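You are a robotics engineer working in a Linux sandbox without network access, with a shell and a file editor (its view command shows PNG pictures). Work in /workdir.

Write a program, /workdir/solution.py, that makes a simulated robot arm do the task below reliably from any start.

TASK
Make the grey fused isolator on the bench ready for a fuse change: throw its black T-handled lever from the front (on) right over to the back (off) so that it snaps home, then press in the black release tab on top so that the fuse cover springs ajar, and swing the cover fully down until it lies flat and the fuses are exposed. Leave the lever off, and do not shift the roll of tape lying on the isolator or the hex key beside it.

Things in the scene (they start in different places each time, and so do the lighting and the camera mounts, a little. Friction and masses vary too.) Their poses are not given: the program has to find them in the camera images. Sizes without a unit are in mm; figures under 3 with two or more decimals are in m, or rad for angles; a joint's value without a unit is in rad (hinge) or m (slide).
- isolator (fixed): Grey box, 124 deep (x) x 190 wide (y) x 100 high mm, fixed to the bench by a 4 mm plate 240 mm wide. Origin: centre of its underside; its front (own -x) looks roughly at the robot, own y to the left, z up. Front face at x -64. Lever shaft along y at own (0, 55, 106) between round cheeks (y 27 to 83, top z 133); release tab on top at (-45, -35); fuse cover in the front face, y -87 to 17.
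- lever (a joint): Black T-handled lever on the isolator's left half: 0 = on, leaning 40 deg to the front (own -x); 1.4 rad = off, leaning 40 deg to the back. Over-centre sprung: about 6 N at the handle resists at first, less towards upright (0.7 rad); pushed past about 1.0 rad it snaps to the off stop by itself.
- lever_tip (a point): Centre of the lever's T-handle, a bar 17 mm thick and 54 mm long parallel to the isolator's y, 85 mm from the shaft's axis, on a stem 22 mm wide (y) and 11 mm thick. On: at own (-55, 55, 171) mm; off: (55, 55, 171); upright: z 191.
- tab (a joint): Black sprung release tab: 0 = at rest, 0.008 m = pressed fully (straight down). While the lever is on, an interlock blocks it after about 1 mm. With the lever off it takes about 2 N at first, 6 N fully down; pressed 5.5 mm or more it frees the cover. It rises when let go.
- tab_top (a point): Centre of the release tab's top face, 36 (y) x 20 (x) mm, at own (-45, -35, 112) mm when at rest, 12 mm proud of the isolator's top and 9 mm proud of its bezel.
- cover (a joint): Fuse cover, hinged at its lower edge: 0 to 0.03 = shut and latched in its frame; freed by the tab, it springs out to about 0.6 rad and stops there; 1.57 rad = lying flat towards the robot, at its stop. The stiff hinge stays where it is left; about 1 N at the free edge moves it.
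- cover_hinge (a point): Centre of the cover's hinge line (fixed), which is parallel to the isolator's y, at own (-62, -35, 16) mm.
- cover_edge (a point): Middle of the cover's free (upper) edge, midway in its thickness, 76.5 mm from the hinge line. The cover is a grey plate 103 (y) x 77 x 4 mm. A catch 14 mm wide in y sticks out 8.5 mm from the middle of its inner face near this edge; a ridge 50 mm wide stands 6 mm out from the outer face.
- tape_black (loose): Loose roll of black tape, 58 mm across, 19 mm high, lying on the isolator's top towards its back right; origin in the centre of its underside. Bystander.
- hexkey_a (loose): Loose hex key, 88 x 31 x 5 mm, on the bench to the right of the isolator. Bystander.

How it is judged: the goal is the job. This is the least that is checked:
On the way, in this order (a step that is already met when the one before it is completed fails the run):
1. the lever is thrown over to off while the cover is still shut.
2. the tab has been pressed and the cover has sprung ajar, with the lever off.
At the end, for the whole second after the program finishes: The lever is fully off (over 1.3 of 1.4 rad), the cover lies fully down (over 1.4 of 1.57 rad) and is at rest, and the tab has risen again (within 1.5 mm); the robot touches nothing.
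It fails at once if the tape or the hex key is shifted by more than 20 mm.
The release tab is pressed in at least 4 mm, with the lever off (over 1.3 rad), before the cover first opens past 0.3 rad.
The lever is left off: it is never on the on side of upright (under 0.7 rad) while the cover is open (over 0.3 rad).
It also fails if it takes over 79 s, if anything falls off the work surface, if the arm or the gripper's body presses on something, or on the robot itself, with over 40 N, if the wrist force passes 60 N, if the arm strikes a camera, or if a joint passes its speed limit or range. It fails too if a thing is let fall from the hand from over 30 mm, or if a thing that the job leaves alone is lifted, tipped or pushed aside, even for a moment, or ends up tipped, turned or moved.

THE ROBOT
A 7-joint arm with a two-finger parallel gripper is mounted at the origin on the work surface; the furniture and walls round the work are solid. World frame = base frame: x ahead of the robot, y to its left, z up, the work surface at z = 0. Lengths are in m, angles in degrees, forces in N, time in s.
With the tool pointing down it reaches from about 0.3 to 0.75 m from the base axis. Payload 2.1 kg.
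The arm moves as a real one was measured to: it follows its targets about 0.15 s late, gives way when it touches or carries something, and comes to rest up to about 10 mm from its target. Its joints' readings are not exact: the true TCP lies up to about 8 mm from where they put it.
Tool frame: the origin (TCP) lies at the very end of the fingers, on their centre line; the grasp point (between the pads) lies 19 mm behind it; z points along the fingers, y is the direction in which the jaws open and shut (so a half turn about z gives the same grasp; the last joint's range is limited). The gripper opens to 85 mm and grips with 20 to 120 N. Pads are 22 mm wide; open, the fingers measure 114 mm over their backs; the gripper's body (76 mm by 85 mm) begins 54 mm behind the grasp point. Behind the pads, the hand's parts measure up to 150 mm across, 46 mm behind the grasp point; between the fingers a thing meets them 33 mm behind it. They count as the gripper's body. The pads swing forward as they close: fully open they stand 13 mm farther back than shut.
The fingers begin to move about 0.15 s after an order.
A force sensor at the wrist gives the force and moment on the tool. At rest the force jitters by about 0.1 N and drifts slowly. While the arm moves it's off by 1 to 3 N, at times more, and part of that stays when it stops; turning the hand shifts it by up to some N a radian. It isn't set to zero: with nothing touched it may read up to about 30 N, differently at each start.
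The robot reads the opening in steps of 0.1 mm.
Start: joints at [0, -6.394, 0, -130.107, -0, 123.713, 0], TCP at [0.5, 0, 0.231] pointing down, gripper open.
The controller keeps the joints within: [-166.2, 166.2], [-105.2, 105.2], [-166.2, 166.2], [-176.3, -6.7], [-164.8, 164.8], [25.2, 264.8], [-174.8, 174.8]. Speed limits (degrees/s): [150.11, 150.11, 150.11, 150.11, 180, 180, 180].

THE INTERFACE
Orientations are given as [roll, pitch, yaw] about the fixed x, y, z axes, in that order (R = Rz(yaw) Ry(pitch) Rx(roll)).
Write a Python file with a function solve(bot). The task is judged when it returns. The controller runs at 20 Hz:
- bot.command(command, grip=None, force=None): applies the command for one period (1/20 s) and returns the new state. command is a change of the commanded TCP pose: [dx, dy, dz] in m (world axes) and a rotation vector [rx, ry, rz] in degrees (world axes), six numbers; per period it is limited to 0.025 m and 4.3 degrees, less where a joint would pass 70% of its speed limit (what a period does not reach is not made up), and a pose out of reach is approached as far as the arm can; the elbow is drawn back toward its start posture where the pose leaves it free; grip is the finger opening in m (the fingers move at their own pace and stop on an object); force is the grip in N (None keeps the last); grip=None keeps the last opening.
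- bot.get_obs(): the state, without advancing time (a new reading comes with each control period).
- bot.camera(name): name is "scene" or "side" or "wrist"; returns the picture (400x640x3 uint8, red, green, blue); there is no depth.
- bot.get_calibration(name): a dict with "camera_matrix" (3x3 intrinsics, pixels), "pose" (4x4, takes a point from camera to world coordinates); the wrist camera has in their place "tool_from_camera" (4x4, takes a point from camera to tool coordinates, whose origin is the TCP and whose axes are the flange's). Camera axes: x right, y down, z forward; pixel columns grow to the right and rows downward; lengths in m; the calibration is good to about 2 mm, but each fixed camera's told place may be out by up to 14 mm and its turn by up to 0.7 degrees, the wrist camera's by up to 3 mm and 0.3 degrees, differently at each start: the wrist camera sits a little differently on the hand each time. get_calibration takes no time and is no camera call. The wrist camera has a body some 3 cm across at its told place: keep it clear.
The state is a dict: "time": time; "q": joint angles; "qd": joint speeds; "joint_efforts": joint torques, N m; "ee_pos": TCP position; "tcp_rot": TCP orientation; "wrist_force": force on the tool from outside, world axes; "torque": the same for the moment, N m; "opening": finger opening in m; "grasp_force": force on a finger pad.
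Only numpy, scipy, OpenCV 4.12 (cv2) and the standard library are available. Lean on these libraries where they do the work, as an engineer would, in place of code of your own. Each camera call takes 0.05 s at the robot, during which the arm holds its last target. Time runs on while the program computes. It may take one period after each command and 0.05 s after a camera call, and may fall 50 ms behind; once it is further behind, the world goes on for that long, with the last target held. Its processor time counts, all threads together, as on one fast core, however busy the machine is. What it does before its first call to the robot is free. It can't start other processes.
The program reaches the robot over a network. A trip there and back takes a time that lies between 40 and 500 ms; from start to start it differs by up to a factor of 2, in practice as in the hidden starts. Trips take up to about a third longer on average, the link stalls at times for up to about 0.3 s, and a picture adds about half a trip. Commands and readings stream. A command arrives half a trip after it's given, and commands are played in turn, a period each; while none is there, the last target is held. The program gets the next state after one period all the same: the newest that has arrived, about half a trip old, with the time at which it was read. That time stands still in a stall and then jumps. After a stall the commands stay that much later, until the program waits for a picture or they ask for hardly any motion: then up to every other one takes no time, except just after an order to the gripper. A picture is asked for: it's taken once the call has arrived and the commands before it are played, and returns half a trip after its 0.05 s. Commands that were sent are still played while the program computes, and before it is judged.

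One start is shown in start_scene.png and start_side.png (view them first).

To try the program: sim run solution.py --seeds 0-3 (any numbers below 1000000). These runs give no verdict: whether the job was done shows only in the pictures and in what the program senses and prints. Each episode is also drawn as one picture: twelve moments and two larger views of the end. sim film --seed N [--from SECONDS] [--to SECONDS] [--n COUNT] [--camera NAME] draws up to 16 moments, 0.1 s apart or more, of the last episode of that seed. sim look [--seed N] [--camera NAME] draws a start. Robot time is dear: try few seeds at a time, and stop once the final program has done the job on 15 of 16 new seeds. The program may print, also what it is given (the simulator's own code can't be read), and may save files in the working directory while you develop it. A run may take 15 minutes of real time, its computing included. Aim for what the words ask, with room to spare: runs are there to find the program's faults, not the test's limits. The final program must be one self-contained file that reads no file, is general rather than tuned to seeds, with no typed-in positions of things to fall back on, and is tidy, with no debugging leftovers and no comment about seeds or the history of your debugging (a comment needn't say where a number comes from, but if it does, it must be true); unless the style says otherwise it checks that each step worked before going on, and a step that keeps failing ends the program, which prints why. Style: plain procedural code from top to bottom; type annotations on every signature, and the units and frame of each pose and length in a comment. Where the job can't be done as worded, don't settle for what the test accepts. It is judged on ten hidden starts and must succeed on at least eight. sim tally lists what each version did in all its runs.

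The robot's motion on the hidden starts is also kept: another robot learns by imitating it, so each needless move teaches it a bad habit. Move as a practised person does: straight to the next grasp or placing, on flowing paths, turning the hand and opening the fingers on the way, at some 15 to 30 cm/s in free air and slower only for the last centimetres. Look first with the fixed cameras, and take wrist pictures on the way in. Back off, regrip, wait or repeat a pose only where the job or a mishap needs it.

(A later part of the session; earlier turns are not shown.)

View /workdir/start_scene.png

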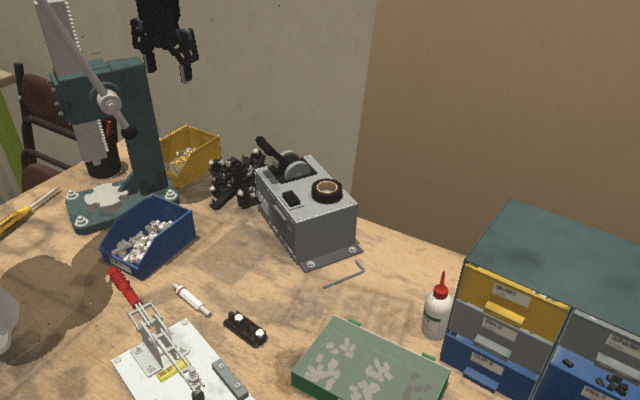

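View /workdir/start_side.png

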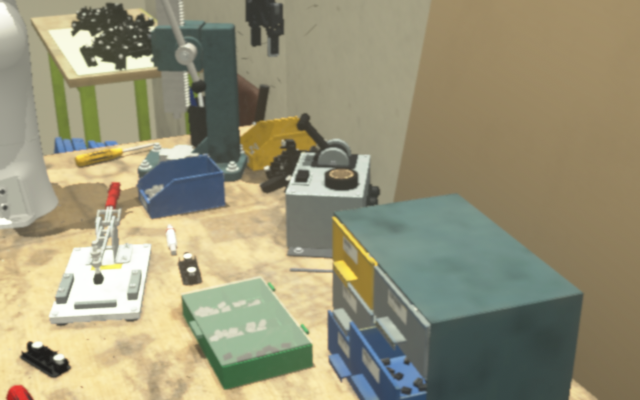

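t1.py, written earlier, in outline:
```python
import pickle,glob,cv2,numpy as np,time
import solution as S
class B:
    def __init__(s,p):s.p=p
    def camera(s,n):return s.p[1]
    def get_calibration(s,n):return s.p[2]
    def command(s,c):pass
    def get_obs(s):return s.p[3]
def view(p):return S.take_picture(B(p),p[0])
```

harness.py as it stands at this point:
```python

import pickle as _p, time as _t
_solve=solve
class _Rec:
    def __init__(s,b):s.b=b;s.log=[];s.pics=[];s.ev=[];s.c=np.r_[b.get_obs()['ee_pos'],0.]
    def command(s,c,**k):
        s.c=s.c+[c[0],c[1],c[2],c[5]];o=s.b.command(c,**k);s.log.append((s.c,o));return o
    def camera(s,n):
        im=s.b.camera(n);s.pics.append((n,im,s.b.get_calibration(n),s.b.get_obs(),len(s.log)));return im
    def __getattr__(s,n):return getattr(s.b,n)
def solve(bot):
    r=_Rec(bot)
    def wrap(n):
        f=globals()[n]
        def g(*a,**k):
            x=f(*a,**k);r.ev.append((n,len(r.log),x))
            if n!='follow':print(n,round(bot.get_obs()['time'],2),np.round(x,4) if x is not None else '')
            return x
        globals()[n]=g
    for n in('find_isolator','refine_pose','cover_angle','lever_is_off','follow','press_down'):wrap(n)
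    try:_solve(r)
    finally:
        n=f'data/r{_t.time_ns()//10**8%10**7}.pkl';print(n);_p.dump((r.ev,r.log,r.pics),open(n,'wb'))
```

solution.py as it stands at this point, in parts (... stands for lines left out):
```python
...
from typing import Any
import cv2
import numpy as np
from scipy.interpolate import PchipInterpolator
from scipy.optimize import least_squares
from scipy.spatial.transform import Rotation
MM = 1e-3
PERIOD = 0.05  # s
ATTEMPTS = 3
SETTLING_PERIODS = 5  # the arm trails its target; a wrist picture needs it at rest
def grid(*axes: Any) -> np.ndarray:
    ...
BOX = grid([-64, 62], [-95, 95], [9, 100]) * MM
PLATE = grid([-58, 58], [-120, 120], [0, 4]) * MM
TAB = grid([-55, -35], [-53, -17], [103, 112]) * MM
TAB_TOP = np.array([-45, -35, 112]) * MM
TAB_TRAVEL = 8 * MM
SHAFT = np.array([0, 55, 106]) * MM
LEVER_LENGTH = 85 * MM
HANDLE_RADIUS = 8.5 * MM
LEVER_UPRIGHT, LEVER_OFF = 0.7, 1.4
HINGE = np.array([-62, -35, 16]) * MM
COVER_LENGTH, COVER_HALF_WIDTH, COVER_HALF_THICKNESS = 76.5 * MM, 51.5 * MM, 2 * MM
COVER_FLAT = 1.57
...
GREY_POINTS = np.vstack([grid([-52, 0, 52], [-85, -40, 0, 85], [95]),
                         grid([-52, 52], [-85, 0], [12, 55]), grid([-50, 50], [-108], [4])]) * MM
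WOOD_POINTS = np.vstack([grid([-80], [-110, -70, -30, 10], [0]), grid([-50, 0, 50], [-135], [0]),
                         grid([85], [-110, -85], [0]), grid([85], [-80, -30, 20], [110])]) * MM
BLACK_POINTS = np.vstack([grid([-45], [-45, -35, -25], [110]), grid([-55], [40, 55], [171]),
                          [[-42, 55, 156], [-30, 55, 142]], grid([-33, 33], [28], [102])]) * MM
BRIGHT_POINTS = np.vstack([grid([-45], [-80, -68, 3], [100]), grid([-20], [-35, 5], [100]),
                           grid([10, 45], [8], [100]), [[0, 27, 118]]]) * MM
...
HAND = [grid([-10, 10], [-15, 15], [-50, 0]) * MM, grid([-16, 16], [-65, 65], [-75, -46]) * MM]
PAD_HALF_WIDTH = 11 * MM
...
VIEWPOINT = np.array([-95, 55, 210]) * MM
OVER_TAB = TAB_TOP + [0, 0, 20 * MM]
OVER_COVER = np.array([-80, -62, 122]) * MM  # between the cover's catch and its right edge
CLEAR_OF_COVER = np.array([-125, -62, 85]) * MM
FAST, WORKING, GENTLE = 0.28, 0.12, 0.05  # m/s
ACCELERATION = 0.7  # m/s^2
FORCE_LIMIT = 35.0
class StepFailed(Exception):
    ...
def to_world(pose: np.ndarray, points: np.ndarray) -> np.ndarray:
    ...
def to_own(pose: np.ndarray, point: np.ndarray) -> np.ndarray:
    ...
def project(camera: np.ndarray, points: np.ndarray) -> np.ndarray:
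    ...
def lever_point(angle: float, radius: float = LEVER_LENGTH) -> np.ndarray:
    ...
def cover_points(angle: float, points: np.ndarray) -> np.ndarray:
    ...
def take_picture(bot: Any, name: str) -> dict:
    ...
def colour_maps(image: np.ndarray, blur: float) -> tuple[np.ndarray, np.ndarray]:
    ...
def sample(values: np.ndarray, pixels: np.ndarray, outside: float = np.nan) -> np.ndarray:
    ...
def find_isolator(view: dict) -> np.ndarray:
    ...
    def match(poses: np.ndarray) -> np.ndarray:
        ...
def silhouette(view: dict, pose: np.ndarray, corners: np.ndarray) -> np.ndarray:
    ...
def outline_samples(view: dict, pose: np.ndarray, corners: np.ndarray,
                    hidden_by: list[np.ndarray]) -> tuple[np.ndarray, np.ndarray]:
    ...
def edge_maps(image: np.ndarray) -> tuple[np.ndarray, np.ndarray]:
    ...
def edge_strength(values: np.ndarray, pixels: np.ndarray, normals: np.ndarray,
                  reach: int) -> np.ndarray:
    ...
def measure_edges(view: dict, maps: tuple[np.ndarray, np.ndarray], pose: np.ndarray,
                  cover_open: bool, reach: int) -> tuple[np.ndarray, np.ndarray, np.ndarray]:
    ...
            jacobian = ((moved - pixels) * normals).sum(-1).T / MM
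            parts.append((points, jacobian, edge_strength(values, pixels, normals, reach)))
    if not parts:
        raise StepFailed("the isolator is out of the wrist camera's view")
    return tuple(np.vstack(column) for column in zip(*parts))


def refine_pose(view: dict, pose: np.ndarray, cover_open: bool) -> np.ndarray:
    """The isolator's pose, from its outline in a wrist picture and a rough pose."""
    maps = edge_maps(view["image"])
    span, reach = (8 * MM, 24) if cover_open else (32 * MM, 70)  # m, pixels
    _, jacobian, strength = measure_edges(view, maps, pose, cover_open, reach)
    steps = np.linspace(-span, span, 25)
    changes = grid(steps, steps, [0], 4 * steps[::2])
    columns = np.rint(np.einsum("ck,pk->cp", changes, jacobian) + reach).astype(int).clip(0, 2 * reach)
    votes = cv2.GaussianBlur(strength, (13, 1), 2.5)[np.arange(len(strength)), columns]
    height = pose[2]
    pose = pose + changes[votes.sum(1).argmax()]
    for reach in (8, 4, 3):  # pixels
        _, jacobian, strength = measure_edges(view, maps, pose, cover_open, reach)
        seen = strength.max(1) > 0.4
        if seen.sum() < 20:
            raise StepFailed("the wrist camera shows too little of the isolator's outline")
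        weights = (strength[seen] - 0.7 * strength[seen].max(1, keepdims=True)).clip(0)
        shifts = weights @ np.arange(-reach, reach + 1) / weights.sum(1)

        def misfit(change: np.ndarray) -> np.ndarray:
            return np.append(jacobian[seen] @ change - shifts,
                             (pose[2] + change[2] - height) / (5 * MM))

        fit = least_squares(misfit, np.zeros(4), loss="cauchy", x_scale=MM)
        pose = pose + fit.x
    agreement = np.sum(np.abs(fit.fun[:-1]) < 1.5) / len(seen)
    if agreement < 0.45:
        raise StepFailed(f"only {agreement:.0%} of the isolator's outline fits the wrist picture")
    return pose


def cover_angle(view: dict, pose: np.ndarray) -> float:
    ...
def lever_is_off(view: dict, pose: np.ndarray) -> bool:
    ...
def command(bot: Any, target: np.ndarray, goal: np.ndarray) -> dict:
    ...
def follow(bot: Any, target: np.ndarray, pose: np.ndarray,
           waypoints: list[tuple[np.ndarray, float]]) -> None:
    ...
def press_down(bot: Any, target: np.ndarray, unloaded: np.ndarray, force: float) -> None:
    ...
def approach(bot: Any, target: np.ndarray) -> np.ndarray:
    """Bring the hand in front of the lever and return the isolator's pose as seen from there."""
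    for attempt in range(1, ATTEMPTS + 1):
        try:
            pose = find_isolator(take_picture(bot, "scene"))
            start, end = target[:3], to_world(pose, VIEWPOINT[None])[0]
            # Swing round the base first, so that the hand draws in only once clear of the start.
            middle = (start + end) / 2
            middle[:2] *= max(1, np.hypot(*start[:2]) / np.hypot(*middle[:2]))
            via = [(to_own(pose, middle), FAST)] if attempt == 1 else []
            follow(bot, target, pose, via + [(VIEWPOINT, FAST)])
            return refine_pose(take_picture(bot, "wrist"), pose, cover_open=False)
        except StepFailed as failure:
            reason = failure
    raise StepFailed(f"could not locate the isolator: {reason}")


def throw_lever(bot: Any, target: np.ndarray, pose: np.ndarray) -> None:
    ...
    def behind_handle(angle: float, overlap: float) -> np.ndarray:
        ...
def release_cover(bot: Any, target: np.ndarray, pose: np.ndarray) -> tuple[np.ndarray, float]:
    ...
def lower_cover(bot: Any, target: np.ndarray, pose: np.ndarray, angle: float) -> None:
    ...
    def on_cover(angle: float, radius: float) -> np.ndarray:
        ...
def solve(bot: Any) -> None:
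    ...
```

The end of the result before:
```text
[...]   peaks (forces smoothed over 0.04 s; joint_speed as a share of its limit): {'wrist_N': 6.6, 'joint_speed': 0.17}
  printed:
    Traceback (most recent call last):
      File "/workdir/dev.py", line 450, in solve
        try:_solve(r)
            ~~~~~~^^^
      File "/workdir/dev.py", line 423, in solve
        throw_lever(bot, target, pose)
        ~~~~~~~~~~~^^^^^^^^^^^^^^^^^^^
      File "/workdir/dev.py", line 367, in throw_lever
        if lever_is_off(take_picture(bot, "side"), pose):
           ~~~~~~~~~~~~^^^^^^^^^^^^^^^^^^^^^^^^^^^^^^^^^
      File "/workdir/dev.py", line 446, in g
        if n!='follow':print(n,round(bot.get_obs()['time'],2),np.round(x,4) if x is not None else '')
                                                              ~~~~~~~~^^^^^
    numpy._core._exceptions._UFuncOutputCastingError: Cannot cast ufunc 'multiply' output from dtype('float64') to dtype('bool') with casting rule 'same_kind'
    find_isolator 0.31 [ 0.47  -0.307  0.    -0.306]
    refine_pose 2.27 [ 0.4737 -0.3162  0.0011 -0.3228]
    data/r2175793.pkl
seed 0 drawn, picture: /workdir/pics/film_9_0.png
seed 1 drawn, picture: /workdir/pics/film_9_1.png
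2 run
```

```bash
cd /workdir; sed -i "s/np.round(x,4) if/np.round(x*1.,4) if/" harness.py; mkdir -p data/old; mv data/r*.pkl data/old; cat solution.py harness.py > dev.py; sim run dev.py --seeds 0-1
cat > an.py <<'E'
from t1 import *
import sys
for f in sys.argv[1:]:
    ev,log,pics=pickle.load(open(f,'rb'))
    pose=[e[2] for e in ev if e[0]=='refine_pose'][0]
    F0=log[0][1]['wrist_force'];R=S.Rotation.from_euler('z',-pose[3])
    i0=[e[1] for e in ev if e[0]=='refine_pose'][0]
    for i,(c,s) in enumerate(log):
        if i>=i0-1 and (i%2==0):print(i,'%.2f'%s['time'],S.to_own(pose,c[:3])*1e3,S.to_own(pose,s['ee_pos'])*1e3,R.apply(s['wrist_force']-F0))
        for e in ev:
            if e[1]==i+1:print('   --',e[0])
E
python3 an.py $(ls data/r*.pkl)
```

```text
seed 0: ran (20.78 s, 0.05 s of it while the program computed)
  peaks (forces smoothed over 0.04 s; joint_speed as a share of its limit): {'wrist_N': 11.04, 'joint_speed': 0.33}
  printed:
    find_isolator 0.27 [ 0.485 -0.397  0.    -1.02 ]
    refine_pose 2.45 [ 0.4816 -0.4025  0.0042 -1.052 ]
    lever_is_off 5.53 1.0
    press_down 7.17 
    refine_pose 8.53 [ 0.483  -0.4019  0.0047 -1.0418]
    cover_angle 8.53 0.575
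    press_down 10.73 
    refine_pose 12.11 [ 0.4694 -0.3966  0.0093 -1.0816]
    cover_angle 12.11 1.3
    press_down 14.35 
    refine_pose 15.71 [ 0.4668 -0.3958  0.0111 -1.0852]
    cover_angle 15.71 1.3
    press_down 18.01 
    refine_pose 19.38 [ 0.4657 -0.395   0.0098 -1.0831]
    cover_angle 19.38 1.3
    Stopped: the cover stays at 1.30 rad instead of lying flat.
    data/r2176538.pkl
seed 1: ran (19.79 s, 0.08 s of it while the program computed)
  peaks (forces smoothed over 0.04 s; joint_speed as a share of its limit): {'wrist_N': 11.62, 'joint_speed': 0.21}
  printed:
    find_isolator 0.31 [ 0.47  -0.307  0.    -0.306]
    refine_pose 2.27 [ 0.4737 -0.3162  0.0011 -0.3228]
    lever_is_off 5.28 1.0
    press_down 6.61 
    refine_pose 7.94 [ 0.4739 -0.3135  0.0033 -0.3217]
    cover_angle 7.94 0.575
    press_down 10.09 
    refine_pose 11.39 [ 0.4607 -0.3177  0.0093 -0.3532]
    cover_angle 11.39 1.3
    press_down 13.54 
    refine_pose 14.84 [ 0.4573 -0.3193  0.0122 -0.3543]
    cover_angle 14.84 1.3
    press_down 17.09 
    refine_pose 18.4 [ 0.4554 -0.3205  0.0142 -0.3555]
    cover_angle 18.4 1.3
    Stopped: the cover stays at 1.30 rad instead of lying flat.
    data/r2176482.pkl
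seed 0 drawn, picture: /workdir/pics/film_11_0.png
seed 1 drawn, picture: /workdir/pics/film_11_1.png
2 run
   -- follow
   -- refine_pose
32 2.31 [-102.3   60.8  208. ] [-103.1   64.4  207.3] [-0.3 -0.2 -0.1]
34 2.42 [-102.1   59.5  201.3] [-103.2   64.2  207.3] [-0.3 -0.4  0. ]
36 2.52 [-100.8   57.3  188.3] [-103.2   63.9  207.4] [-0.4 -0.3 -0.1]
38 2.62 [-97.9  55.6 173.8] [-103.2   63.8  207.2] [-0.2 -0.2  0.3]
40 2.71 [-93.8  55.  159.7] [-103.7   63.5  205.7] [ 0.2 -0.6  0.8]
42 2.82 [-88.3  55.  149.4] [-105.4   62.2  199.1] [-0.8 -0.5  1.7]
44 2.92 [-81.5  55.  147.6] [-106.    59.8  186.8] [-1.2 -0.9  0.5]
46 3.01 [-75.2  55.  150.5] [-104.4   57.5  172.8] [-1.6 -0.6 -0.1]
48 3.11 [-69.1  55.  154.6] [-100.3   56.1  158.1] [ 0.  -0.9 -0.6]
50 3.21 [-62.7  55.  160.7] [-94.9  56.  147.5] [-0.2 -0.2 -2.4]
52 3.32 [-54.6  55.  167.3] [-86.2  55.8 146.2] [-0.7 -0.2 -1.4]
54 3.42 [-43.7  55.  171.8] [-76.8  55.1 151.4] [-5.8  1.2  1.3]
56 3.51 [-32.4  55.  175.3] [-74.8  55.1 153.9] [-6.5  0.2 -3.9]
58 3.62 [-20.7  55.  177. ] [-69.7  55.1 158.8] [-5.3  0.2 -4.4]
60 3.71 [ -8.8  55.  176.5] [-61.9  55.  165.1] [-6.1  0.  -3.8]
62 3.82 [  2.9  55.  174.7] [-49.9  55.  172.1] [-4.2  0.3 -2.7]
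64 3.89 [ 14.1  55.  171.5] [-40.6  55.  175.5] [-5.  -0.2 -1.4]
66 4.02 [ 20.4  55.  169. ] [-23.7  55.1 178.9] [-3.3  0.1  0. ]
   -- follow
68 4.12 [ 20.8  54.3 168.6] [ -9.9  55.  179. ] [-0.8  0.2  1.1]
70 4.20 [ 16.9  48.9 168.4] [  1.2  54.9 177.2] [-1.3 -0.   1.4]
72 4.30 [  9.1  38.2 167.4] [ 12.5  54.4 173. ] [0.6 0.1 0.1]
74 4.42 [ -2.6  22.2 164.2] [ 19.9  53.1 167.4] [ 0.6 -0.1 -0.1]
76 4.51 [-17.5   1.9 157.5] [ 20.5  50.7 165.2] [ 0.3  0.6 -0.1]
78 4.62 [-30.5 -15.7 149.6] [ 17.5  42.7 164.6] [0.2 1.  0.7]
80 4.72 [-38.9 -27.  140.7] [ 11.2  28.7 162. ] [1.3 0.4 0.6]
82 4.82 [-43.5 -33.  134.2] [ -3.    8.8 156.2] [0.1 0.1 0. ]
84 4.92 [-45. -35. 132.] [-21.7 -12.9 148.8] [-1.2 -1.  -0.4]
   -- follow
   -- lever_is_off
86 5.38 [-45.  -35.  128.8] [-46.9 -37.4 128.1] [-0.4 -0.4 -0. ]
88 5.48 [-45.  -35.  121.4] [-46.6 -37.4 128.4] [-0.5 -0.3  0.1]
90 5.57 [-45.  -35.  114.3] [-46.6 -37.4 128.5] [-0.3 -0.3  0.2]
92 5.67 [-45.  -35.  109.3] [-46.7 -37.3 128.2] [-0.2 -0.4  0.4]
94 5.78 [-45.  -35.  104.8] [-47.9 -36.3 125.7] [-0.4 -0.2  0.4]
   -- follow
96 5.88 [-45.  -35.  103.5] [-50.1 -34.8 120.4] [-0.7 -0.2 -0. ]
98 5.98 [-45.  -35.  102.5] [-50.9 -34.3 114.7] [-1.5 -0.5  2.1]
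100 6.07 [-45.  -35.  101.5] [-50.8 -34.3 111.4] [-1.4  0.2  4.3]
102 6.18 [-45.  -35.  100.5] [-50.8 -34.3 109.3] [-2.   0.3  4.3]
104 6.28 [-45.  -35.   99.5] [-50.8 -34.3 108.9] [-2.2  0.3  4.6]
106 6.38 [-45.  -35.   98.5] [-50.8 -34.3 108.8] [-2.2  0.2  4.6]
108 6.48 [-45.  -35.   97.5] [-50.8 -34.3 108.2] [-2.   0.1  4.8]
110 6.58 [-45.  -35.   96.5] [-50.8 -34.3 107.5] [-2.5  0.2  6.9]
   -- press_down
112 6.68 [-45.  -35.   96.8] [-50.8 -34.3 107.4] [-3.7  0.5  8.9]
114 6.78 [-45.  -35.  103.3] [-50.8 -34.3 107.4] [-3.8  0.5  9.7]
116 6.88 [-45.  -35.  116.1] [-50.8 -34.3 107.4] [-3.8  0.6 10.4]
118 6.98 [-50.6 -39.3 123.9] [-50.8 -34.3 107.3] [-3.9  0.5 11.1]
120 7.07 [-63.9 -49.6 123.3] [-50.7 -34.4 107.4] [-4.7  0.8  9.3]
122 7.18 [-74.2 -57.5 122.6] [-49.6 -34.6 109.1] [-4.4  0.7  2.8]
124 7.28 [-79.4 -61.5 122.1] [-46.1 -36.5 116. ] [ 0.8 -0.   0.1]
   -- follow
126 7.38 [-80. -62. 122.] [-49.2 -43.8 120.5] [0.4 0.2 1.1]
128 7.47 [-80. -62. 122.] [-60.4 -54.5 119.7] [-0.1 -0.6  1.3]
130 7.58 [-80. -62. 122.] [-73.8 -64.2 117.4] [-1.7 -1.6 -0.3]
   -- refine_pose
   -- cover_angle
132 8.04 [-80.5 -61.5 118.8] [-77.9 -63.  118.5] [-0.3 -0.4  0. ]
134 8.14 [-81.9 -60.3 109.3] [-78.  -63.  118.4] [-0.3 -0.4  0. ]
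136 8.24 [-83.7 -59.5  95.2] [-78.  -63.  118.4] [-0.4 -0.5  0. ]
138 8.34 [-84.7 -59.5  82.7] [-79.  -62.5 117.5] [ 0.1 -0.9  0.4]
140 8.44 [-86.2 -59.5  73.8] [-82.9 -60.4 113.7] [-0.3 -0.6  0.6]
142 8.53 [-93.9 -59.5  69.2] [-87.  -58.  105.7] [-0.9 -0.2  0.7]
144 8.64 [-103.1  -59.5   63.3] [-90.7 -56.4  91.7] [-1.1 -0.1 -0.1]
146 8.73 [-111.   -59.5   54.9] [-92.1 -56.4  80.2] [ 0.1 -0.3 -0.7]
148 8.82 [-117.4  -59.5   45.3] [-93.1 -57.3  72.6] [ 1.2 -0.3  1.6]
150 8.94 [-121.9  -59.5   34.9] [-98.6 -58.4  66.2] [1.4 1.5 2. ]
152 9.04 [-124.4  -59.5   26.6] [-105.1  -58.4   60.1] [3.9 0.6 0.9]
154 9.13 [-125.5  -59.5   21.1] [-111.2  -58.6   53.7] [3.2 0.3 2.1]
   -- follow
156 9.24 [-125.6  -59.5   19.8] [-118.3  -58.8   45.1] [3.1 0.3 2.6]
158 9.34 [-125.6  -59.5   18.8] [-123.1  -58.9   36.5] [ 1.8 -0.6  2. ]
160 9.43 [-125.6  -59.5   17.8] [-125.6  -58.9   29.5] [ 1.2 -0.2  1.9]
162 9.54 [-125.6  -59.5   16.8] [-127.1  -58.9   23.9] [ 0.5 -0.2  1. ]
164 9.62 [-125.6  -59.5   15.8] [-127.8  -58.8   21.8] [ 0.4 -0.5  1.1]
166 9.74 [-125.6  -59.5   14.8] [-128.1  -58.8   21.1] [ 0.1 -0.3  1. ]
168 9.84 [-125.6  -59.5   13.8] [-128.2  -58.7   20.9] [ 0.1 -0.5  1.1]
170 9.94 [-125.6  -59.5   12.8] [-128.2  -58.7   20.7] [-0.7 -0.2  3.1]
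172 10.04 [-125.6  -59.5   11.8] [-128.2  -58.8   20.7] [-0.6 -0.3  3.5]
   -- press_down
174 10.13 [-125.6  -59.5   12. ] [-128.2  -58.8   20.6] [-1.  -0.2  4.7]
176 10.24 [-125.6  -59.5   18.4] [-128.2  -58.8   20.6] [-1.2 -0.1  5.8]
178 10.32 [-125.6  -59.5   31. ] [-128.2  -58.7   20.5] [-1.4 -0.1  6.7]
180 10.44 [-125.6  -59.5   49.2] [-128.2  -58.8   20.5] [-1.7  0.1  7.6]
182 10.54 [-125.6  -59.5   67.4] [-128.2  -58.8   20.6] [-2.   0.1  6.1]
184 10.64 [-125.6  -59.5   80.1] [-127.2  -59.2   21.8] [-0.6 -0.4 -1.3]
186 10.72 [-125.6  -59.5   86.4] [-123.4  -60.6   27.3] [-0.8 -0.4 -1.8]
   -- follow
188 10.83 [-125.6  -59.5   87.2] [-118.1  -62.5   43.8] [-1.6  0.4 -0.5]
190 10.93 [-125.6  -59.5   87.2] [-116.   -62.9   64. ] [-0.1  0.1  1.3]
192 11.03 [-125.6  -59.5   87.2] [-116.4  -62.3   80.7] [-0.7 -1.   2. ]
   -- refine_pose
   -- cover_angle
194 11.49 [-125.6  -60.5   84.1] [-122.7  -58.9   86.1] [-0.2 -0.4 -0. ]
196 11.59 [-125.7  -62.9   74.9] [-122.7  -58.9   86.1] [-0.3 -0.4  0.1]
198 11.69 [-125.7  -64.1   61. ] [-122.7  -59.    86.2] [-0.3 -0.3 -0.1]
200 11.79 [-126.6  -64.1   49.6] [-123.2  -59.1   85.9] [ 0.  -0.1  0.5]
202 11.88 [-129.2  -64.    41.5] [-125.7  -59.4   83.1] [-0.7 -0.   1.6]
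204 11.98 [-135.5  -63.8   32.6] [-130.   -59.9   74.4] [ 0.1 -1.2  0.7]
206 12.09 [-138.3  -63.8   27. ] [-132.3  -60.7   60.4] [ 0.1 -0.1 -1. ]
   -- follow
208 12.19 [-138.6  -63.7   25.7] [-133.6  -61.    47.8] [-0.7 -0.1  0.2]
210 12.29 [-138.6  -63.7   24.7] [-136.5  -61.2   37.6] [ 0.2 -0.4 -0.1]
212 12.39 [-138.6  -63.7   23.7] [-140.8  -61.6   29.8] [-0.2 -0.5 -0.5]
214 12.49 [-138.6  -63.7   22.7] [-143.  -62.   26.] [-1.  -0.4 -0.2]
216 12.59 [-138.6  -63.7   21.7] [-142.5  -62.2   25.8] [-0.4 -0.   0.3]
218 12.69 [-138.6  -63.7   20.7] [-141.9  -62.    25.9] [-0.6 -0.2  0.4]
220 12.79 [-138.6  -63.7   19.7] [-141.7  -61.8   25.9] [-0.5 -0.3  0.3]
222 12.89 [-138.6  -63.7   18.7] [-141.8  -61.8   25.5] [-0.3 -0.3  0.2]
224 12.99 [-138.6  -63.7   17.7] [-142.   -61.8   24.5] [-0.2 -0.5  0.2]
226 13.09 [-138.6  -63.7   16.7] [-142.2  -61.8   23.3] [-0.5  0.   0.1]
228 13.19 [-138.6  -63.7   15.7] [-142.2  -61.7   22.1] [-0.5 -0.3  0.1]
230 13.29 [-138.6  -63.7   14.7] [-142.2  -61.6   21.1] [-0.4 -0.1  0.1]
232 13.38 [-138.6  -63.7   13.7] [-142.2  -61.7   20.6] [-1.6  0.5  3.4]
234 13.49 [-138.6  -63.7   12.7] [-142.2  -61.7   20.6] [-1.5  0.3  3.7]
   -- press_down
236 13.58 [-138.6  -63.7   13.1] [-142.2  -61.7   20.6] [-1.6  0.1  4. ]
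238 13.69 [-138.6  -63.7   19.9] [-142.2  -61.7   20.5] [-1.6  0.3  4.9]
240 13.79 [-138.6  -63.7   33.5] [-142.2  -61.7   20.4] [-1.9  0.5  6. ]
242 13.89 [-138.6  -63.7   52.7] [-142.2  -61.7   20.4] [-2.1  0.5  6.4]
244 13.99 [-138.6  -63.7   71.9] [-142.1  -61.7   20.5] [-2.4  0.6  5. ]
246 14.09 [-138.6  -63.7   85.5] [-140.5  -62.4   22.4] [-0.7 -0.  -1.1]
248 14.19 [-138.6  -63.7   92.3] [-134.7  -65.    31.5] [ 0.8 -0.6 -0. ]
   -- follow
250 14.28 [-138.6  -63.7   93.2] [-130.7  -66.6   45.8] [-0.1 -0.8 -0.1]
252 14.39 [-138.6  -63.7   93.2] [-128.5  -67.2   70.6] [-0.3 -0.5  1.2]
254 14.49 [-138.6  -63.7   93.2] [-129.3  -66.5   87.7] [-0.6  0.2  0.9]
   -- refine_pose
   -- cover_angle
256 14.94 [-136.7  -64.3   90.3] [-135.9  -63.    92.4] [-0.4 -0.4 -0. ]
258 15.04 [-131.8  -65.6   81.2] [-135.9  -63.    92.4] [-0.3 -0.4  0.1]
260 15.14 [-128.5  -66.6   66.8] [-135.9  -63.    92.4] [-0.4 -0.4  0. ]
262 15.22 [-129.3  -66.6   54.1] [-135.9  -62.9   92.3] [-0.5 -0.5  0.1]
264 15.34 [-131.3  -66.6   45.2] [-136.9  -61.7   89.2] [-0.5 -0.7  0.5]
266 15.44 [-138.   -66.3   36.1] [-137.3  -60.8   80.3] [-0.4 -0.6  1.5]
268 15.53 [-141.1  -66.2   29.9] [-137.2  -60.8   67.7] [-0.7 -0.   0.4]
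   -- follow
270 15.64 [-141.4  -66.2   28.6] [-138.4  -61.1   51.8] [-0.6 -0.6 -0.9]
272 15.73 [-141.4  -66.2   27.6] [-140.4  -61.9   41.3] [-0.4  0.2 -1. ]
274 15.84 [-141.4  -66.2   26.6] [-143.4  -63.1   32.6] [-0.5 -0.8 -0.7]
276 15.94 [-141.4  -66.2   25.6] [-144.8  -63.7   28.9] [-0.4 -0.4 -0.5]
278 16.04 [-141.4  -66.2   24.6] [-144.5  -63.9   28.6] [-0.5 -0.5 -0. ]
280 16.12 [-141.4  -66.2   23.6] [-144.1  -64.    28.7] [-0.5 -0.5  0. ]
282 16.24 [-141.4  -66.2   22.6] [-144.1  -63.9   28.7] [-0.5 -0.3  0.2]
284 16.34 [-141.4  -66.2   21.6] [-144.3  -63.7   28.3] [-0.5 -0.4  0.2]
286 16.44 [-141.4  -66.2   20.6] [-144.5  -63.6   27.4] [-0.5 -0.4  0.2]
288 16.54 [-141.4  -66.2   19.6] [-144.6  -63.5   26.3] [-0.6 -0.5  0.1]
290 16.64 [-141.4  -66.2   18.6] [-144.6  -63.5   25.2] [-0.3 -0.4  0.2]
292 16.73 [-141.4  -66.2   17.6] [-144.6  -63.4   24.2] [-0.5 -0.2  0.1]
294 16.84 [-141.4  -66.2   16.6] [-144.7  -63.5   23.1] [-0.3 -0.3 -0.1]
296 16.94 [-141.4  -66.2   15.6] [-144.7  -63.4   22.1] [-0.4 -0.4  0.3]
298 17.04 [-141.4  -66.2   14.6] [-144.8  -63.5   21.2] [-0.5 -0.5  0.1]
   -- press_down
300 17.14 [-141.4  -66.2   15. ] [-144.7  -63.5   20.6] [-1.6  0.4  3.5]
302 17.24 [-141.4  -66.2   21.9] [-144.8  -63.5   20.5] [-1.5  0.3  3.5]
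304 17.34 [-141.4  -66.2   35.7] [-144.8  -63.5   20.6] [-1.6  0.2  3.8]
306 17.44 [-141.4  -66.2   55.1] [-144.7  -63.5   20.6] [-1.6  0.3  4.3]
308 17.53 [-141.4  -66.2   74.5] [-144.7  -63.5   20.6] [-1.8  0.4  3.9]
310 17.64 [-141.4  -66.2   88.3] [-143.   -64.3   22.6] [-1.2 -0.3 -1.5]
312 17.73 [-141.5  -66.2   95.2] [-137.5  -66.9   30.9] [-0.3  0.6 -1.4]
   -- follow
314 17.84 [-141.5  -66.2   96.1] [-132.6  -69.    50. ] [-0.1  0.  -0.6]
316 17.94 [-141.5  -66.2   96.1] [-131.   -69.4   71.9] [0.7 0.4 0.2]
318 18.04 [-141.5  -66.2   96.1] [-131.9  -68.7   89.7] [-0.4  0.2  1.3]
   -- refine_pose
   -- cover_angle
   -- follow
   -- refine_pose
34 2.50 [-99.8  57.5 205. ] [-102.1   54.4  205.2] [ 1.8  0.6 -0.2]
36 2.60 [-99.6  57.  198.3] [-101.9   54.1  205.2] [ 2.   0.6 -0.1]
38 2.70 [-98.7  56.  185.4] [-101.7   53.8  205.2] [ 1.9  0.8 -0.1]
40 2.78 [-96.5  55.2 171. ] [-101.8   53.9  205.2] [ 2.   0.9 -0.3]
42 2.90 [-92.9  55.  157.1] [-102.    53.9  204.4] [2.2 0.9 0.7]
44 2.99 [-87.1  55.  148.3] [-103.    52.5  199.5] [2.4 0.4 1.3]
46 3.08 [-80.4  55.  148. ] [-103.1   50.8  188.5] [1.2 1.6 1.3]
48 3.20 [-74.3  55.  151. ] [-101.2   49.2  169.5] [ 2.   0.2 -0.4]
50 3.30 [-68.2  55.  155.3] [-97.5  48.8 154.8] [ 2.4  0.8 -0.8]
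52 3.40 [-61.9  55.  161.5] [-92.7  48.4 145.6] [ 1.7  0.3 -1.2]
54 3.49 [-53.5  55.  167.9] [-86.4  48.6 145.1] [ 1.4  1.  -1.5]
56 3.60 [-42.7  55.  172.2] [-77.2  49.7 150.9] [-2.5 -0.7 -2.5]
58 3.68 [-31.5  55.  175.5] [-75.6  49.9 153. ] [-3.4  0.  -4.1]
60 3.80 [-19.9  55.  177. ] [-71.2  50.  157.1] [-3.4  0.6 -4.3]
62 3.90 [ -8.2  55.  176.5] [-63.5  50.2 163.6] [-2.5  0.5 -4.3]
64 3.99 [  3.3  55.  174.6] [-53.9  50.3 169.8] [-3.6  1.3 -2.9]
66 4.10 [ 14.3  55.  171.4] [-40.7  50.4 175. ] [-0.9  0.9 -1.2]
68 4.20 [ 20.5  55.  168.9] [-27.4  50.5 177.9] [0.4 1.9 0.5]
   -- follow
70 4.30 [ 20.8  54.3 168.6] [-13.9  50.7 178.7] [0.8 1.6 0.9]
72 4.39 [ 16.9  48.9 168.4] [ -1.8  50.5 177.4] [1.1 0.8 0.3]
74 4.50 [  9.1  38.2 167.4] [ 11.1  49.9 173.4] [ 2.5  0.8 -0.1]
76 4.60 [ -2.6  22.2 164.2] [ 19.1  49.6 168.6] [ 2.7  1.  -0.3]
78 4.70 [-17.5   1.9 157.5] [ 21.6  49.8 165.5] [ 2.9  1.  -0.3]
80 4.79 [-30.5 -15.7 149.6] [ 21.   47.8 164.7] [2.2 1.5 0.2]
82 4.90 [-38.9 -27.  140.7] [ 17.9  39.  161.8] [3.6 2.2 0.6]
84 5.00 [-43.5 -33.  134.2] [  7.2  22.5 156.9] [3.8 2.1 0.1]
86 5.08 [-45. -35. 132.] [ -5.1   5.2 151.9] [ 2.7  0.8 -1.1]
   -- follow
   -- lever_is_off
88 5.62 [-45.  -35.  128.8] [-45.7 -35.  127.8] [ 1.9  0.7 -0. ]
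90 5.72 [-45.  -35.  121.4] [-45.4 -34.8 128.5] [2.3 0.6 0. ]
92 5.83 [-45.  -35.  114.3] [-45.3 -34.8 128.7] [ 2.2  0.7 -0.1]
94 5.92 [-45.  -35.  109.3] [-45.4 -34.8 128.6] [2.4 0.8 0.2]
96 6.03 [-45.  -35.  104.8] [-46.6 -35.  126.5] [2.2 0.9 0.7]
   -- follow
98 6.12 [-45.  -35.  103.5] [-49.1 -35.5 121.8] [1.8 0.7 0.3]
100 6.20 [-45.  -35.  102.5] [-50.5 -36.  117.2] [1.9 0.6 0.3]
102 6.33 [-45.  -35.  101.5] [-51.  -36.1 110.4] [ 1.1 -0.1  3.3]
104 6.42 [-45.  -35.  100.5] [-51.  -36.1 108.2] [ 0.5 -0.1  3.9]
106 6.50 [-45.  -35.   99.5] [-51.  -36.1 108.1] [0.2 0.  4.5]
108 6.61 [-45.  -35.   98.5] [-51.  -36.1 108. ] [0.4 0.  4.4]
110 6.72 [-45.  -35.   97.5] [-51.  -36.1 107.7] [0.7 0.1 4.7]
112 6.81 [-45.  -35.   96.5] [-51.  -36.1 107.2] [ 1.  -0.1  4.1]
114 6.92 [-45.  -35.   95.5] [-51.  -36.1 106.1] [ 0.6 -0.4  4.7]
116 7.03 [-45.  -35.   94.5] [-51.  -36.1 105.1] [ 0.7 -0.3  5. ]
118 7.12 [-45.  -35.   93.5] [-51.  -36.1 104.7] [-0.5 -0.8  7.2]
   -- press_down
120 7.22 [-45.  -35.   93.9] [-51.  -36.1 104.7] [-0.4 -0.7  7.9]
122 7.31 [-45.  -35.  100.8] [-51.  -36.1 104.6] [-0.4 -0.8  8.4]
124 7.42 [-45.  -35.  114.2] [-51.1 -36.1 104.6] [-0.5 -1.   9.2]
126 7.53 [-49.2 -38.3 123.9] [-51.  -36.1 104.6] [-0.7 -1.1 10.3]
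128 7.62 [-63.  -48.9 123.4] [-51.  -36.  104.6] [-1.3 -1.3 10.1]
130 7.72 [-73.9 -57.3 122.6] [-50.6 -35.9 105.3] [-1.6 -1.3  4. ]
132 7.83 [-79.3 -61.5 122.1] [-47.5 -34.4 110.8] [0.7 0.7 1.3]
   -- follow
134 7.92 [-80. -62. 122.] [-45.9 -34.7 118.3] [2.6 2.2 1.6]
136 8.01 [-80. -62. 122.] [-52.3 -40.7 119.5] [3.2 0.9 0.4]
138 8.12 [-80. -62. 122.] [-67.7 -53.3 117. ] [ 1.5 -0.3 -0.1]
   -- refine_pose
   -- cover_angle
140 8.63 [-80.2 -61.9 118.7] [-82.1 -59.2 119.8] [ 2.3  0.7 -0.3]
142 8.73 [-81.  -61.6 108.9] [-82.  -59.5 119.7] [ 2.2  0.8 -0. ]
144 8.83 [-82.2 -61.3  94.6] [-82.  -59.5 119.7] [ 2.2  0.7 -0.1]
146 8.93 [-83.1 -61.3  81.7] [-82.1 -59.5 119.6] [2.3 0.6 0.2]
148 9.02 [-84.5 -61.3  72.5] [-82.9 -59.7 118.3] [2.6 0.7 0.7]
150 9.12 [-91.9 -61.4  67.7] [-85.9 -60.2 112.4] [2.4 0.8 1.5]
152 9.23 [-101.3  -61.5   62. ] [-89.5 -60.8  99.1] [1.7 0.6 0.2]
154 9.33 [-109.3  -61.6   53.5] [-91.4 -61.2  84.2] [ 2.2  1.  -0.8]
156 9.43 [-115.8  -61.7   43.9] [-92.2 -61.2  72.2] [2.8 0.8 1.7]
158 9.53 [-120.4  -61.7   33.4] [-94.2 -60.7  66.6] [3.4 0.2 2.1]
160 9.64 [-122.9  -61.7   25. ] [-100.9  -60.5   60.2] [4.7 0.5 4.2]
162 9.73 [-124.   -61.7   19.4] [-106.9  -60.4   53.8] [6.2 0.7 1.1]
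   -- follow
164 9.82 [-124.1  -61.8   18.1] [-112.6  -60.5   47.2] [5.9 1.5 1.8]
166 9.93 [-124.1  -61.8   17.1] [-118.5  -60.7   39.2] [4.7 1.3 1.7]
168 10.03 [-124.1  -61.8   16.1] [-123.   -61.    30.4] [3.4 1.9 1.3]
170 10.12 [-124.1  -61.8   15.1] [-125.1  -61.2   24.4] [3.2 1.4 0.8]
172 10.24 [-124.1  -61.8   14.1] [-126.4  -61.5   20.3] [2.3 0.8 0.8]
174 10.32 [-124.1  -61.8   13.1] [-127.   -61.6   19.3] [2.7 1.  0.7]
176 10.42 [-124.1  -61.8   12.1] [-127.1  -61.6   19.1] [2.5 0.8 0.8]
178 10.53 [-124.1  -61.8   11.1] [-127.2  -61.6   18.7] [2.7 0.9 0.9]
180 10.63 [-124.1  -61.8   10.1] [-127.2  -61.6   18. ] [2.9 0.9 1.2]
182 10.73 [-124.1  -61.8    9.1] [-127.2  -61.6   17.7] [1.3 0.3 5.1]
   -- press_down
184 10.82 [-124.1  -61.8   12.3] [-127.2  -61.6   17.7] [1.4 0.3 5.1]
186 10.93 [-124.1  -61.8   21.8] [-127.2  -61.6   17.7] [1.5 0.3 5.4]
188 11.03 [-124.1  -61.8   37.8] [-127.2  -61.6   17.6] [1.2 0.2 6.5]
190 11.13 [-124.1  -61.8   56.8] [-127.2  -61.6   17.6] [1.1 0.1 6.9]
192 11.22 [-124.1  -61.8   72.8] [-127.1  -61.6   17.7] [0.7 0.1 5.4]
194 11.33 [-124.1  -61.8   82.3] [-125.9  -61.    19.4] [ 1.7  0.2 -1.3]
196 11.43 [-124.1  -61.8   85.5] [-121.3  -58.9   27. ] [ 3.   0.3 -2.8]
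   -- follow
198 11.53 [-124.1  -61.8   85.5] [-117.   -56.7   43.9] [ 2.5  0.5 -1.7]
200 11.62 [-124.1  -61.8   85.5] [-115.7  -55.7   62.7] [2.5 0.1 0.7]
   -- refine_pose
   -- cover_angle
202 12.16 [-124.1  -62.    84.7] [-123.1  -58.2   84.4] [ 2.   0.8 -0.1]
204 12.25 [-124.2  -63.7   78.5] [-123.1  -58.3   84.4] [ 2.1  0.9 -0. ]
206 12.36 [-124.7  -66.1   65.9] [-123.1  -58.3   84.3] [ 2.2  0.9 -0.1]
208 12.46 [-125.4  -66.4   52.3] [-123.1  -58.3   84.4] [2.1 0.8 0. ]
210 12.53 [-126.6  -66.3   42.4] [-123.5  -58.7   84. ] [1.9 1.3 0.6]
212 12.66 [-131.7  -66.2   34.5] [-127.6  -62.2   78.8] [2.4 0.8 1.2]
214 12.74 [-136.5  -66.    26.1] [-131.   -65.3   70.3] [2.2 0.1 1.2]
216 12.86 [-137.9  -66.    23.1] [-133.3  -67.5   54.2] [ 1.8  0.3 -0.4]
   -- follow
218 12.96 [-137.9  -66.    22.1] [-134.7  -67.7   41.4] [2.7 0.7 0.2]
220 13.06 [-137.9  -66.    21.1] [-137.7  -67.2   31.9] [ 2.2  0.8 -0.1]
222 13.16 [-137.9  -66.    20.1] [-141.1  -66.8   25.6] [ 2.   1.  -0.3]
224 13.25 [-137.9  -66.    19.1] [-142.5  -66.7   23.1] [ 1.8  0.8 -0.4]
226 13.36 [-137.9  -66.    18.1] [-142.1  -66.5   22.9] [2.3 0.8 0.1]
228 13.46 [-137.9  -66.    17.1] [-141.8  -66.4   23.1] [2.  0.6 0.1]
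230 13.56 [-137.9  -66.    16.1] [-141.8  -66.4   22.9] [2.1 0.5 0.1]
232 13.66 [-137.9  -66.    15.1] [-142.   -66.5   22.2] [2.2 0.6 0.1]
234 13.76 [-137.9  -66.    14.1] [-142.1  -66.6   21.1] [2.2 0.7 0.1]
236 13.85 [-137.9  -66.    13.1] [-142.2  -66.7   20. ] [2.1 0.6 0.2]
238 13.96 [-137.9  -66.    12.1] [-142.2  -66.7   18.8] [1.9 0.3 0.4]
240 14.06 [-137.9  -66.    11.1] [-142.3  -66.7   17.8] [1.5 0.8 2. ]
242 14.16 [-137.9  -66.    10.1] [-142.3  -66.7   17.6] [0.5 0.3 3.7]
244 14.26 [-137.9  -66.     9.1] [-142.3  -66.8   17.7] [0.8 0.3 3.8]
246 14.35 [-137.9  -66.     8.1] [-142.3  -66.8   17.6] [0.9 0.3 4.1]
   -- press_down
248 14.45 [-137.9  -66.    11.6] [-142.3  -66.8   17.5] [0.7 0.2 5.1]
250 14.55 [-137.9  -66.    22. ] [-142.3  -66.7   17.5] [0.4 0.1 6.1]
252 14.66 [-137.9  -66.    39.2] [-142.3  -66.8   17.4] [ 0.2 -0.1  7.3]
254 14.76 [-137.9  -66.    59.1] [-142.3  -66.7   17.4] [-0.  -0.   7.7]
256 14.84 [-137.9  -66.    76.3] [-142.2  -66.7   17.5] [-0.3 -0.3  6.7]
258 14.96 [-137.9  -66.    86.6] [-140.4  -66.    19.6] [ 1.7  0.2 -1. ]
260 15.06 [-137.9  -66.    90.1] [-134.3  -63.4   29.2] [ 1.9  0.6 -0.9]
   -- follow
262 15.16 [-137.9  -66.    90.1] [-129.9  -61.3   47.5] [ 1.5  0.4 -0.8]
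264 15.25 [-137.9  -66.    90.1] [-128.8  -60.3   67.3] [2.  1.2 0.3]
   -- refine_pose
   -- cover_angle
266 15.76 [-137.5  -66.1   89.5] [-137.3  -62.4   89.2] [2.4 1.  0.2]
268 15.87 [-134.   -66.6   84.2] [-137.2  -62.4   89.2] [ 2.1  1.  -0. ]
270 15.96 [-128.9  -67.5   73.1] [-137.3  -62.4   89.2] [2.2 0.9 0.1]
272 16.06 [-127.2  -67.8   59.2] [-137.2  -62.4   89.2] [ 2.3  1.  -0. ]
274 16.17 [-128.1  -67.7   48. ] [-137.3  -62.8   88.8] [2.3 0.9 0.4]
276 16.25 [-130.8  -67.7   40.1] [-138.   -64.2   86.5] [2.5 0.9 0.9]
278 16.37 [-137.   -67.5   31.3] [-138.6  -67.    77.1] [3.  0.2 0.9]
280 16.40 [-139.7  -67.4   25.7] [-138.3  -67.6   73. ] [ 2.4 -0.4  1.3]
   -- follow
282 16.56 [-140.1  -67.4   24.5] [-138.6  -68.9   50.1] [ 2.3  0.2 -0.7]
284 16.67 [-140.1  -67.4   23.5] [-139.8  -69.2   38.1] [ 1.8  0.7 -0.5]
286 16.77 [-140.1  -67.4   22.5] [-140.9  -68.5   32.2] [2.3 0.6 0. ]
288 16.85 [-140.1  -67.4   21.5] [-142.7  -68.    28.7] [2.4 0.9 0.1]
290 16.97 [-140.1  -67.4   20.5] [-144.5  -67.9   25.9] [ 2.1  0.5 -0.3]
292 17.07 [-140.1  -67.4   19.5] [-144.4  -67.9   25.4] [2.4 0.7 0.1]
294 17.17 [-140.1  -67.4   18.5] [-144.2  -67.8   25.4] [2.2 0.7 0.4]
296 17.27 [-140.1  -67.4   17.5] [-144.1  -67.9   24.9] [2.2 0.7 0.2]
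298 17.37 [-140.1  -67.4   16.5] [-144.3  -67.9   23.8] [ 2.2  0.7 -0. ]
300 17.45 [-140.1  -67.4   15.5] [-144.4  -68.    22.8] [ 2.2  0.6 -0.1]
302 17.57 [-140.1  -67.4   14.5] [-144.4  -68.1   21.4] [ 1.8  0.8 -0.4]
304 17.66 [-140.1  -67.4   13.5] [-144.5  -68.    20.5] [ 1.9  0.7 -0. ]
306 17.76 [-140.1  -67.4   12.5] [-144.5  -68.1   19.5] [ 2.   0.5 -0. ]
308 17.87 [-140.1  -67.4   11.5] [-144.5  -68.2   18.5] [2.  0.9 0. ]
310 17.96 [-140.1  -67.4   10.5] [-144.5  -68.2   17.7] [1.1 0.6 3.2]
   -- press_down
312 18.07 [-140.1  -67.4   10.8] [-144.5  -68.2   17.6] [0.6 0.4 3.9]
314 18.16 [-140.1  -67.4   17.7] [-144.5  -68.2   17.6] [0.8 0.4 3.9]
316 18.26 [-140.1  -67.4   31.6] [-144.5  -68.2   17.6] [0.9 0.4 4.5]
318 18.34 [-140.1  -67.4   50.9] [-144.6  -68.2   17.5] [0.7 0.3 5.4]
320 18.46 [-140.1  -67.4   70.3] [-144.5  -68.2   17.5] [0.5 0.2 5.8]
322 18.57 [-140.1  -67.4   84.1] [-144.3  -68.2   17.7] [-0.1 -0.1  2.2]
324 18.66 [-140.1  -67.4   91. ] [-141.8  -67.2   20.6] [ 1.8  0.8 -1.8]
   -- follow
326 18.77 [-140.1  -67.4   91.9] [-135.   -64.5   33.3] [ 2.5  0.4 -0.8]
328 18.87 [-140.1  -67.4   91.9] [-131.4  -62.7   53.2] [ 1.2  1.  -1.1]
330 18.97 [-140.1  -67.4   91.9] [-131.   -62.1   74.4] [2.  0.8 0.3]
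   -- refine_pose
   -- cover_angle
```

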